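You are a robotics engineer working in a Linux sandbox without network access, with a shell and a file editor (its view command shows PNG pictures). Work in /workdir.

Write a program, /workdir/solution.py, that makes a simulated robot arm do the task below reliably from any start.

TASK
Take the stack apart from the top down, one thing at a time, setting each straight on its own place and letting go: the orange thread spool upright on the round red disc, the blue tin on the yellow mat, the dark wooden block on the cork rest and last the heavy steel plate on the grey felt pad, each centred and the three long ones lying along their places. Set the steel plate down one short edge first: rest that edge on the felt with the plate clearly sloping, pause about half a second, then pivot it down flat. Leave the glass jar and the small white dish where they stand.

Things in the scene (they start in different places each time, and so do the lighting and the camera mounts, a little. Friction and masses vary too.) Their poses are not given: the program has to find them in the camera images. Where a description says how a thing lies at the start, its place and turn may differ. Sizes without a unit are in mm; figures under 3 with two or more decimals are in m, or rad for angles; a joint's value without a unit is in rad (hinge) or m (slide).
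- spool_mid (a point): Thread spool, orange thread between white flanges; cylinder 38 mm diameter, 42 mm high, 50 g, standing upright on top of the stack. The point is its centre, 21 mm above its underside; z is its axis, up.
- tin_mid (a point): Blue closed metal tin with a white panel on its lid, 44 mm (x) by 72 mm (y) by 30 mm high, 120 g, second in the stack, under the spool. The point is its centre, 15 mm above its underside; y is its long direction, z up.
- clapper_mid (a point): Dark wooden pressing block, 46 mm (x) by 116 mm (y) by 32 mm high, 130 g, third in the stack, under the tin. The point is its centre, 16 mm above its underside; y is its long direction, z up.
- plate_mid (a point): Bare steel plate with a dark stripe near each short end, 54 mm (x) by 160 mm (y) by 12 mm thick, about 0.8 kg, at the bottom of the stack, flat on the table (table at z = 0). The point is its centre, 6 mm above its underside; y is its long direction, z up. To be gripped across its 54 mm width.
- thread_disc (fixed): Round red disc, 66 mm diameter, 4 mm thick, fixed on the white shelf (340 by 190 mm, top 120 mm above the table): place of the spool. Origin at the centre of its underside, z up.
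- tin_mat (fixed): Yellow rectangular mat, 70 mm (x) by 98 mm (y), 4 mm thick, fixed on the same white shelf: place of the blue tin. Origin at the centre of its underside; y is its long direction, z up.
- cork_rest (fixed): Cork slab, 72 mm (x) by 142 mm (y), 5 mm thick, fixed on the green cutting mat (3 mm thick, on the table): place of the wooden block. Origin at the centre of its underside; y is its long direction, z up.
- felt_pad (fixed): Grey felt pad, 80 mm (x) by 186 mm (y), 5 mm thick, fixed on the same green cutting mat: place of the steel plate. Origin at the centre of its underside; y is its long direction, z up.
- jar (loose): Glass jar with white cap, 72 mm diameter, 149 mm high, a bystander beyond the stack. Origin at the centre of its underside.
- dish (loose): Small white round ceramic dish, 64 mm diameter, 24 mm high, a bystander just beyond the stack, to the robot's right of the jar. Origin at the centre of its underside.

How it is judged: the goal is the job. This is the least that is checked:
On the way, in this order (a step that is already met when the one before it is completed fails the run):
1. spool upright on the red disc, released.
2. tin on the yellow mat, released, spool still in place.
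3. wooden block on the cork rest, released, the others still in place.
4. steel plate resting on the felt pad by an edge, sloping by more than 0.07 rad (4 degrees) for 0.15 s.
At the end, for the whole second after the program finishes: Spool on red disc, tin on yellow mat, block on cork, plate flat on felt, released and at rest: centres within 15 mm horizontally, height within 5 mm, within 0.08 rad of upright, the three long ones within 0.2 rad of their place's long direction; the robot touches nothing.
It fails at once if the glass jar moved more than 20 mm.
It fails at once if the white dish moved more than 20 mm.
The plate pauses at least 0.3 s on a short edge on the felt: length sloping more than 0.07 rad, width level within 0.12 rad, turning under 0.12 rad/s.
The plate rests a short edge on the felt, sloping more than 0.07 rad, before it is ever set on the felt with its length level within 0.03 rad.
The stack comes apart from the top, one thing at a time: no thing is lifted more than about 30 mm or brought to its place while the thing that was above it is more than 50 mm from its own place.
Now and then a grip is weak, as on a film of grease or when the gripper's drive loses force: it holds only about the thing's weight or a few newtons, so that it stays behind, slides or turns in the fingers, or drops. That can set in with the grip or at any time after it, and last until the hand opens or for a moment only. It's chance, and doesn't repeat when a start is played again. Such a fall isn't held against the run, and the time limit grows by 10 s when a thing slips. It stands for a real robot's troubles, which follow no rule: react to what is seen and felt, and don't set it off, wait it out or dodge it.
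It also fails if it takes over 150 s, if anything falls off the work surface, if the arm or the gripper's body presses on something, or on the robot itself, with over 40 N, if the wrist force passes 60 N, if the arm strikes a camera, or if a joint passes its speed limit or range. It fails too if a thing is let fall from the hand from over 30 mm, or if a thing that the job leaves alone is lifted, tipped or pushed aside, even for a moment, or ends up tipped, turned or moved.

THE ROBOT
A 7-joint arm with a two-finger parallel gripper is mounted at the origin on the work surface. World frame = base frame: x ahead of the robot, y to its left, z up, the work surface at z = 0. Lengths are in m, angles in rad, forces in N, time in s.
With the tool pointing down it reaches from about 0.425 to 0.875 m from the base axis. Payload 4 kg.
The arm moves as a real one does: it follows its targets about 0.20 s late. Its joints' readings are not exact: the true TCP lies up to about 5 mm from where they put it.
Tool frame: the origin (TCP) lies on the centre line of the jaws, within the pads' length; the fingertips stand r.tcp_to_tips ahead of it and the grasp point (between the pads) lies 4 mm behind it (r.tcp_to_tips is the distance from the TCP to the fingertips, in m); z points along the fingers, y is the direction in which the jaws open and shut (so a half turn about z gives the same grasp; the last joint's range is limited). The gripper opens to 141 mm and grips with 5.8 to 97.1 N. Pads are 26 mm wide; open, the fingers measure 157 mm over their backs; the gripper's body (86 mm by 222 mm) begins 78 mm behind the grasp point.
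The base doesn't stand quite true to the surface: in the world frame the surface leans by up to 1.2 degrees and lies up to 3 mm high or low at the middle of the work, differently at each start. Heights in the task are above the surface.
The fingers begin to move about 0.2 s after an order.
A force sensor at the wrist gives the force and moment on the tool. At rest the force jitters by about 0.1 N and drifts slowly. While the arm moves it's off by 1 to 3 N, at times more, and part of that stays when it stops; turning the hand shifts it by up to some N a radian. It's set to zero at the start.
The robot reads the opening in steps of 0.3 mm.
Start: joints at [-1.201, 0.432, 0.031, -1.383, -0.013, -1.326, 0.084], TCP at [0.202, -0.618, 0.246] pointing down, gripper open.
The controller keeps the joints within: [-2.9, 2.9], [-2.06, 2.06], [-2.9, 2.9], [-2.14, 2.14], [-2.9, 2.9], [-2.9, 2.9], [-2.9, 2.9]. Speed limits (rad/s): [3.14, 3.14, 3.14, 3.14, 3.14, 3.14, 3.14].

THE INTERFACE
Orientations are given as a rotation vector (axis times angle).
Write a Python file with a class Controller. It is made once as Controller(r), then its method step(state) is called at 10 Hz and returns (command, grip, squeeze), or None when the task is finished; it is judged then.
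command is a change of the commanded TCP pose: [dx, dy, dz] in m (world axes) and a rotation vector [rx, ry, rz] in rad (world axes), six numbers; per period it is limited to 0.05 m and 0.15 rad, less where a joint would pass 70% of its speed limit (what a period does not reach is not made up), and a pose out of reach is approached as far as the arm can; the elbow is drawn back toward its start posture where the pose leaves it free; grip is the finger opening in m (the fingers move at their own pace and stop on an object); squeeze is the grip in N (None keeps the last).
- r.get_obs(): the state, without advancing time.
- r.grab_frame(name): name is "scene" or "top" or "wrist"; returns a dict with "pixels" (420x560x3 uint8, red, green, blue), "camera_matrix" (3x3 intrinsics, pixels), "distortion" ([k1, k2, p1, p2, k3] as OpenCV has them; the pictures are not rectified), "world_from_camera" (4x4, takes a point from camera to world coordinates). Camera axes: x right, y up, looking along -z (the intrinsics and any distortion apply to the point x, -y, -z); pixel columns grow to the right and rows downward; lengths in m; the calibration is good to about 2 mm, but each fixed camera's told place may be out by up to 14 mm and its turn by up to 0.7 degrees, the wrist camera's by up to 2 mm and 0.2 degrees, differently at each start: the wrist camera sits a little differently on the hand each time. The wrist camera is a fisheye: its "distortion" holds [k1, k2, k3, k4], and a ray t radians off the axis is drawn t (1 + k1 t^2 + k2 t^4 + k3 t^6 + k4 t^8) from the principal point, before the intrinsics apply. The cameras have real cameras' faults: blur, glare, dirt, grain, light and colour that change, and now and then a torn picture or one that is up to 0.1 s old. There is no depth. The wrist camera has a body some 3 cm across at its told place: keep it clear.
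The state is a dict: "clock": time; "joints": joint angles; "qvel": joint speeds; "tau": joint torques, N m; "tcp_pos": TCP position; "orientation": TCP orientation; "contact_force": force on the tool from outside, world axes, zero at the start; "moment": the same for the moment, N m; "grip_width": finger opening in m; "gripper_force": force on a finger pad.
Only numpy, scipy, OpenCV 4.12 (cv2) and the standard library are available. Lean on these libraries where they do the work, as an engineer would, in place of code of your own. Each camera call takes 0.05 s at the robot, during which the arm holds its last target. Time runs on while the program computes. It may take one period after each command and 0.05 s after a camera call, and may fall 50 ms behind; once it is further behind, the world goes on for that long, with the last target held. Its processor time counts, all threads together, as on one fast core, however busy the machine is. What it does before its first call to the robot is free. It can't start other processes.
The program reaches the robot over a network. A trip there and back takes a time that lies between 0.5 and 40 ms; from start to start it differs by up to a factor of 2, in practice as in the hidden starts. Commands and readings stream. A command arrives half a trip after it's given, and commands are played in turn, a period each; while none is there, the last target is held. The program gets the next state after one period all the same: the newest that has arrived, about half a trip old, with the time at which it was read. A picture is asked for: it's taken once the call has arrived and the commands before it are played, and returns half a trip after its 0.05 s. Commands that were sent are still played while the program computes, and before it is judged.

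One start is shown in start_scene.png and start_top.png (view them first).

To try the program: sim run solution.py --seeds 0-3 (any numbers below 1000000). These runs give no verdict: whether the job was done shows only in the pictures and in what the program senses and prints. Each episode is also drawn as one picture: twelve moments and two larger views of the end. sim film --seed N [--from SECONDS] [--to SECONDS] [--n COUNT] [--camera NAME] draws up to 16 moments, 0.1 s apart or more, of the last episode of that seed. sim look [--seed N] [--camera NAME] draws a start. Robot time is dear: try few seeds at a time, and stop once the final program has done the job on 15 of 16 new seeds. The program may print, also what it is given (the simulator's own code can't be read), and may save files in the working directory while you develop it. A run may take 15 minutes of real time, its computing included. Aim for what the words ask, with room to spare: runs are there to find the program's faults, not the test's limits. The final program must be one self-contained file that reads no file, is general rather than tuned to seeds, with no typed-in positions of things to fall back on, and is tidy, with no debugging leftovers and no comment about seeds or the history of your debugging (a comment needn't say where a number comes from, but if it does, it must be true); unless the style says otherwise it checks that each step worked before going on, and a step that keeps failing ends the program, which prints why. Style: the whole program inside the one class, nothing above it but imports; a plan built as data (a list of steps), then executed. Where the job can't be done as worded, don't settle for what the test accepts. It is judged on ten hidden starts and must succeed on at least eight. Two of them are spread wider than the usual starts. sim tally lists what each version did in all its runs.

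View /workdir/start_scene.png

View /workdir/start_top.png

```bash
cd /workdir; ls -la; sim --help; sim run --help; sim look --help; sim film --help; nproc; python3 -c "import cv2,scipy,numpy;print(cv2.__version__,scipy.__version__,numpy.__version__)"; pip list 2>/dev/null
```

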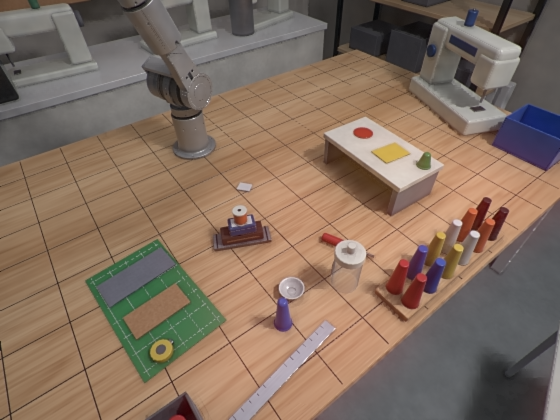

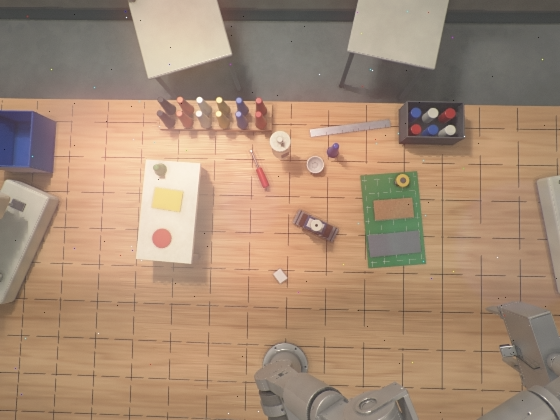

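```text
total 596
drwxr-xr-x  3 agent agent   4096 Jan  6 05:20 .
drwxr-xr-x 23 root  root    4096 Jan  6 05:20 ..
drwxr-xr-x  2 agent agent   4096 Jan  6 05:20 pics
-rw-r--r--  1 agent agent 312328 Jan  1  1970 start_scene.png
-rw-r--r--  1 agent agent 280540 Jan  1  1970 start_top.png
usage: sim [-h] {run,look,film,tally} ...

positional arguments:
  {run,look,film,tally}

options:
  -h, --help            show this help message and exit
usage: sim run [-h] [--seeds SEEDS] [--film] program

positional arguments:
  program

options:
  -h, --help     show this help message and exit
  --seeds SEEDS
  --film
usage: sim look [-h] [--seed SEED] [--camera CAMERA]

options:
  -h, --help       show this help message and exit
  --seed SEED
  --camera CAMERA
usage: sim film [-h] [--seed SEED] [--from START] [--to STOP] [--n N]
                [--camera CAMERA]

options:
  -h, --help       show this help message and exit
  --seed SEED
  --from START
  --to STOP
  --n N
  --camera CAMERA
4
4.12.0 1.16.1 2.3.5
```

```bash
cd /workdir; mkdir -p dev data; cat > dev/probe0.py <<'E'
import numpy as np, cv2, pickle, time
class Controller:
    def __init__(s, r):
        s.r=r
        print([a for a in dir(r) if not a.startswith('_')], r.tcp_to_tips)
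        o=r.get_obs(); print(o)
        F={n:r.grab_frame(n) for n in ('scene','top','wrist')}
        np.set_printoptions(precision=4,suppress=True)
        for n,f in F.items():
            print(n,{k:v for k,v in f.items() if k!='pixels'})
        pickle.dump((o,F),open('/workdir/data/p0_%d.pkl'%int(time.time()*10),'wb'))
    def step(s,st): return None
E
sim run dev/probe0.py --seeds 0-1; ls pics data; for s in 1 2 3; do sim look --seed $s; done; ls pics
```

```text
seed 0: ran (1.52 s)
  peaks (forces smoothed over 0.04 s; joint_speed as a share of its limit): {'wrist_N': 0.3, 'joint_speed': 0.0}
  printed:
    ['Unreachable', 'get_obs', 'grab_frame', 'tcp_to_tips'] 0.008
    {'clock': 0.0, 'joints': array([-1.19814972,  0.4325209 ,  0.0341807 , -1.38824393, -0.00987918,
           -1.32715144,  0.08590472]), 'qvel': array([ 3.80786326e-04, -3.79733609e-04,  7.26426453e-04,  2.32247903e-04,
            2.01418045e-03,  1.38545503e-03,  6.71743030e-05]), 'tau': array([-4.24175980e-01, -4.35599950e+01, -1.82623525e+00,  1.48862523e+01,
           -1.20782554e+00,  8.65983200e-03,  1.33069224e-02]), 'tcp_pos': array([ 0.20631583, -0.61365214,  0.24402604]), 'orientation': array([-2.54135861,  1.83463889,  0.00434793]), 'contact_force': array([0., 0., 0.]), 'moment': array([-0.00283549, -0.0018341 , -0.00426503]), 'gripper_force': 0.0, 'grip_width': 0.14067500000000002}
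    scene {'camera_matrix': array([[341.8625,   0.    , 283.56  ],
           [  0.    , 341.3812, 212.1163],
           [  0.    ,   0.    ,   1.    ]]), 'distortion': array([-0.0551,  0.0623, -0.0006,  0.0009, -0.0206]), 'world_from_camera': array([[ 0.5712, -0.5927,  0.5678,  1.0745],
           [ 0.8207,  0.401 , -0.4071, -0.3759],
           [ 0.0136,  0.6985,  0.7155,  0.7674],
           [ 0.    ,  0.    ,  0.    ,  1.    ]])}
    top {'camera_matrix': array([[343.3588,   0.    , 282.2037],
           [  0.    , 342.9213, 209.5175],
           [  0.    ,   0.    ,   1.    ]]), 'distortion': array([-0.0541,  0.0611, -0.001 , -0.0001, -0.0206]), 'world_from_camera': array([[-0.013 ,  0.9965, -0.0828,  0.4694],
           [-0.9999, -0.0138, -0.0085, -0.0203],
           [-0.0096,  0.0826,  0.9965,  1.2379],
           [ 0.    ,  0.    ,  0.    ,  1.    ]])}
    wrist {'camera_matrix': array([[151.3458,   0.    , 279.5   ],
           [  0.    , 151.3458, 209.5   ],
           [  0.    ,   0.    ,   1.    ]]), 'distortion': array([ 0.1158, -0.0274,  0.    ,  0.    ]), 'world_from_camera': array([[-0.9488,  0.3078,  0.0709,  0.2069],
           [-0.3159, -0.9226, -0.2212, -0.6889],
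           [-0.0027, -0.2323,  0.9726,  0.4319],
           [ 0.    ,  0.    ,  0.    ,  1.    ]])}
seed 1: ran (1.5 s)
  peaks (forces smoothed over 0.04 s; joint_speed as a share of its limit): {'wrist_N': 0.43, 'joint_speed': 0.0}
  printed:
    ['Unreachable', 'get_obs', 'grab_frame', 'tcp_to_tips'] 0.008
    {'clock': 0.0, 'joints': array([-1.20425453,  0.43251857,  0.03423454, -1.38341688, -0.00991133,
           -1.32728212,  0.08512915]), 'qvel': array([-5.44763330e-03, -1.85321468e-05, -4.07090571e-03,  8.51465498e-04,
           -7.88307354e-04,  1.54150961e-03,  3.26371010e-03]), 'tau': array([ 3.21035193e-01, -4.37054398e+01, -1.62114053e+00,  1.88940123e+01,
           -1.11684262e+00, -6.02958427e-02,  5.10312407e-03]), 'tcp_pos': array([ 0.20340504, -0.61692293,  0.2460986 ]), 'orientation': array([-2.53843293e+00,  1.84283711e+00, -1.98163785e-03]), 'contact_force': array([0., 0., 0.]), 'moment': array([ 0.00420878, -0.00962948,  0.00284898]), 'gripper_force': 0.0, 'grip_width': 0.14067500000000002}
    scene {'camera_matrix': array([[341.8625,   0.    , 283.56  ],
           [  0.    , 341.3812, 212.1163],
           [  0.    ,   0.    ,   1.    ]]), 'distortion': array([-0.0551,  0.0623, -0.0006,  0.0009, -0.0206]), 'world_from_camera': array([[ 0.5934, -0.5514,  0.5863,  1.0928],
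           [ 0.8049,  0.4082, -0.4307, -0.3879],
           [-0.0018,  0.7275,  0.6861,  0.716 ],
           [ 0.    ,  0.    ,  0.    ,  1.    ]])}
    top {'camera_matrix': array([[343.3588,   0.    , 282.2037],
           [  0.    , 342.9213, 209.5175],
           [  0.    ,   0.    ,   1.    ]]), 'distortion': array([-0.0541,  0.0611, -0.001 , -0.0001, -0.0206]), 'world_from_camera': array([[-0.0203,  0.9969, -0.076 ,  0.4614],
           [-0.9998, -0.0206, -0.0037,  0.0081],
           [-0.0052,  0.0759,  0.9971,  1.2523],
           [ 0.    ,  0.    ,  0.    ,  1.    ]])}
    wrist {'camera_matrix': array([[151.3458,   0.    , 279.5   ],
           [  0.    , 151.3458, 209.5   ],
           [  0.    ,   0.    ,   1.    ]]), 'distortion': array([ 0.1158, -0.0274,  0.    ,  0.    ]), 'world_from_camera': array([[-0.9506,  0.3029,  0.0679,  0.2029],
           [-0.3104, -0.9254, -0.2174, -0.6914],
           [-0.003 , -0.2277,  0.9737,  0.4343],
           [ 0.    ,  0.    ,  0.    ,  1.    ]])}
2 run
data:
p0_17992128843.pkl
p0_17992128844.pkl

pics:
picture: /workdir/pics/look_1.png
picture: /workdir/pics/look_2.png
picture: /workdir/pics/look_3.png
look_1.png
look_2.png
look_3.png
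```

```bash
cd /workdir; cat > dev/v0.py <<'E'
import pickle,glob,cv2,numpy as np
from scipy.spatial.transform import Rotation as R
np.set_printoptions(precision=4,suppress=True)
rows=[]
for p in sorted(glob.glob('data/p0_*')):
    o,F=pickle.load(open(p,'rb'))
    T=np.eye(4);T[:3,:3]=R.from_rotvec(o['orientation']).as_matrix();T[:3,3]=o['tcp_pos']
    print(T);print(np.linalg.inv(T)@F['wrist']['world_from_camera'])
    rows.append(np.hstack([F[n]['pixels'][...,::-1] for n in F]))
cv2.imwrite('pics/a.png',np.vstack(rows))
E
python3 dev/v0.py; for s in 4 5 6 7 8 9 10 11 12; do sim look --seed $s --camera top; done; python3 -c "
import cv2,numpy as np
I=[cv2.imread('pics/'+f) for f in sorted(__import__('os').listdir('pics')) if f.startswith('look')]
print([i.shape for i in I])"; ls pics
```

View /workdir/pics/a.png

View /workdir/pics/look_2.png

```text
[[ 0.3097 -0.9508  0.0038  0.2034]
 [-0.9508 -0.3097  0.0031 -0.6169]
 [-0.0018 -0.0046 -1.      0.2461]
 [ 0.      0.      0.      1.    ]]
[[ 0.0007  0.9741  0.226   0.0704]
 [ 1.     -0.0004 -0.0017  0.0226]
 [-0.0016  0.226  -0.9741 -0.1884]
 [ 0.      0.      0.      1.    ]]
[[ 0.3148 -0.9492  0.002   0.2063]
 [-0.9491 -0.3148  0.0075 -0.6137]
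 [-0.0065 -0.0042 -1.      0.244 ]
 [ 0.      0.      0.      1.    ]]
[[ 0.0012  0.9741  0.226   0.0704]
 [ 1.     -0.0008 -0.0018  0.0224]
 [-0.0016  0.226  -0.9741 -0.1884]
 [ 0.      0.      0.      1.    ]]
picture: /workdir/pics/look_4.png
picture: /workdir/pics/look_5.png
picture: /workdir/pics/look_6.png
picture: /workdir/pics/look_7.png
picture: /workdir/pics/look_8.png
picture: /workdir/pics/look_9.png
picture: /workdir/pics/look_10.png
picture: /workdir/pics/look_11.png
picture: /workdir/pics/look_12.png
[(420, 560, 3), (420, 560, 3), (420, 560, 3), (420, 560, 3), (420, 560, 3), (420, 560, 3), (420, 560, 3), (420, 560, 3), (420, 560, 3), (420, 560, 3), (420, 560, 3), (420, 560, 3)]
a.png
look_1.png
look_10.png
look_11.png
look_12.png
look_2.png
look_3.png
look_4.png
look_5.png
look_6.png
look_7.png
look_8.png
look_9.png
```

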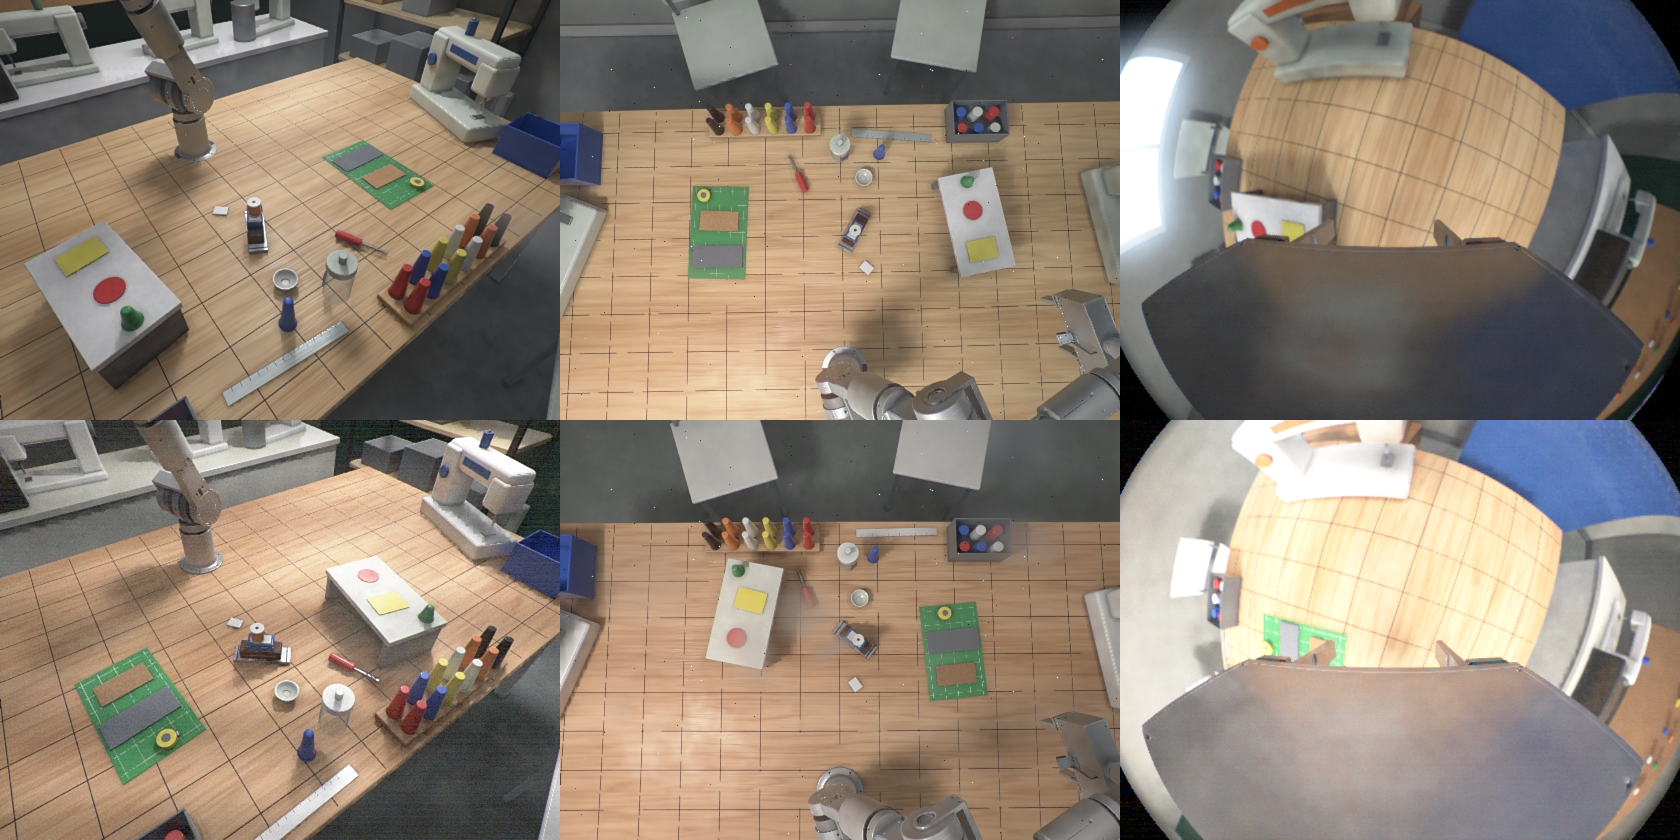

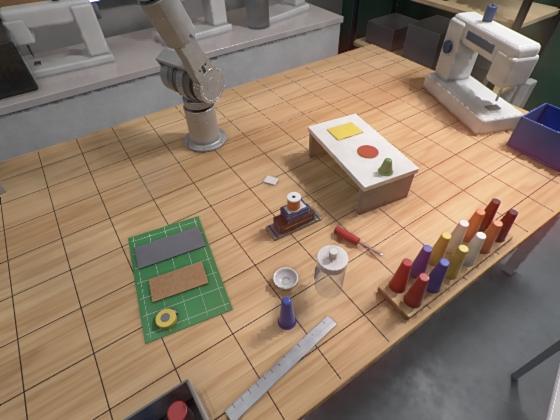

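```bash
cd /workdir; for s in 13 14 15; do sim look --seed $s --camera top; done; python3 -c "
import cv2,numpy as np
I=[cv2.imread('pics/look_%d.png'%i)[70:340,60:520] for i in range(4,16)]
cv2.imwrite('pics/a.png',np.vstack([np.hstack(I[i:i+4]) for i in (0,4,8)]))"
```

View /workdir/pics/a.png

```text
picture: /workdir/pics/look_13.png
picture: /workdir/pics/look_14.png
picture: /workdir/pics/look_15.png
```

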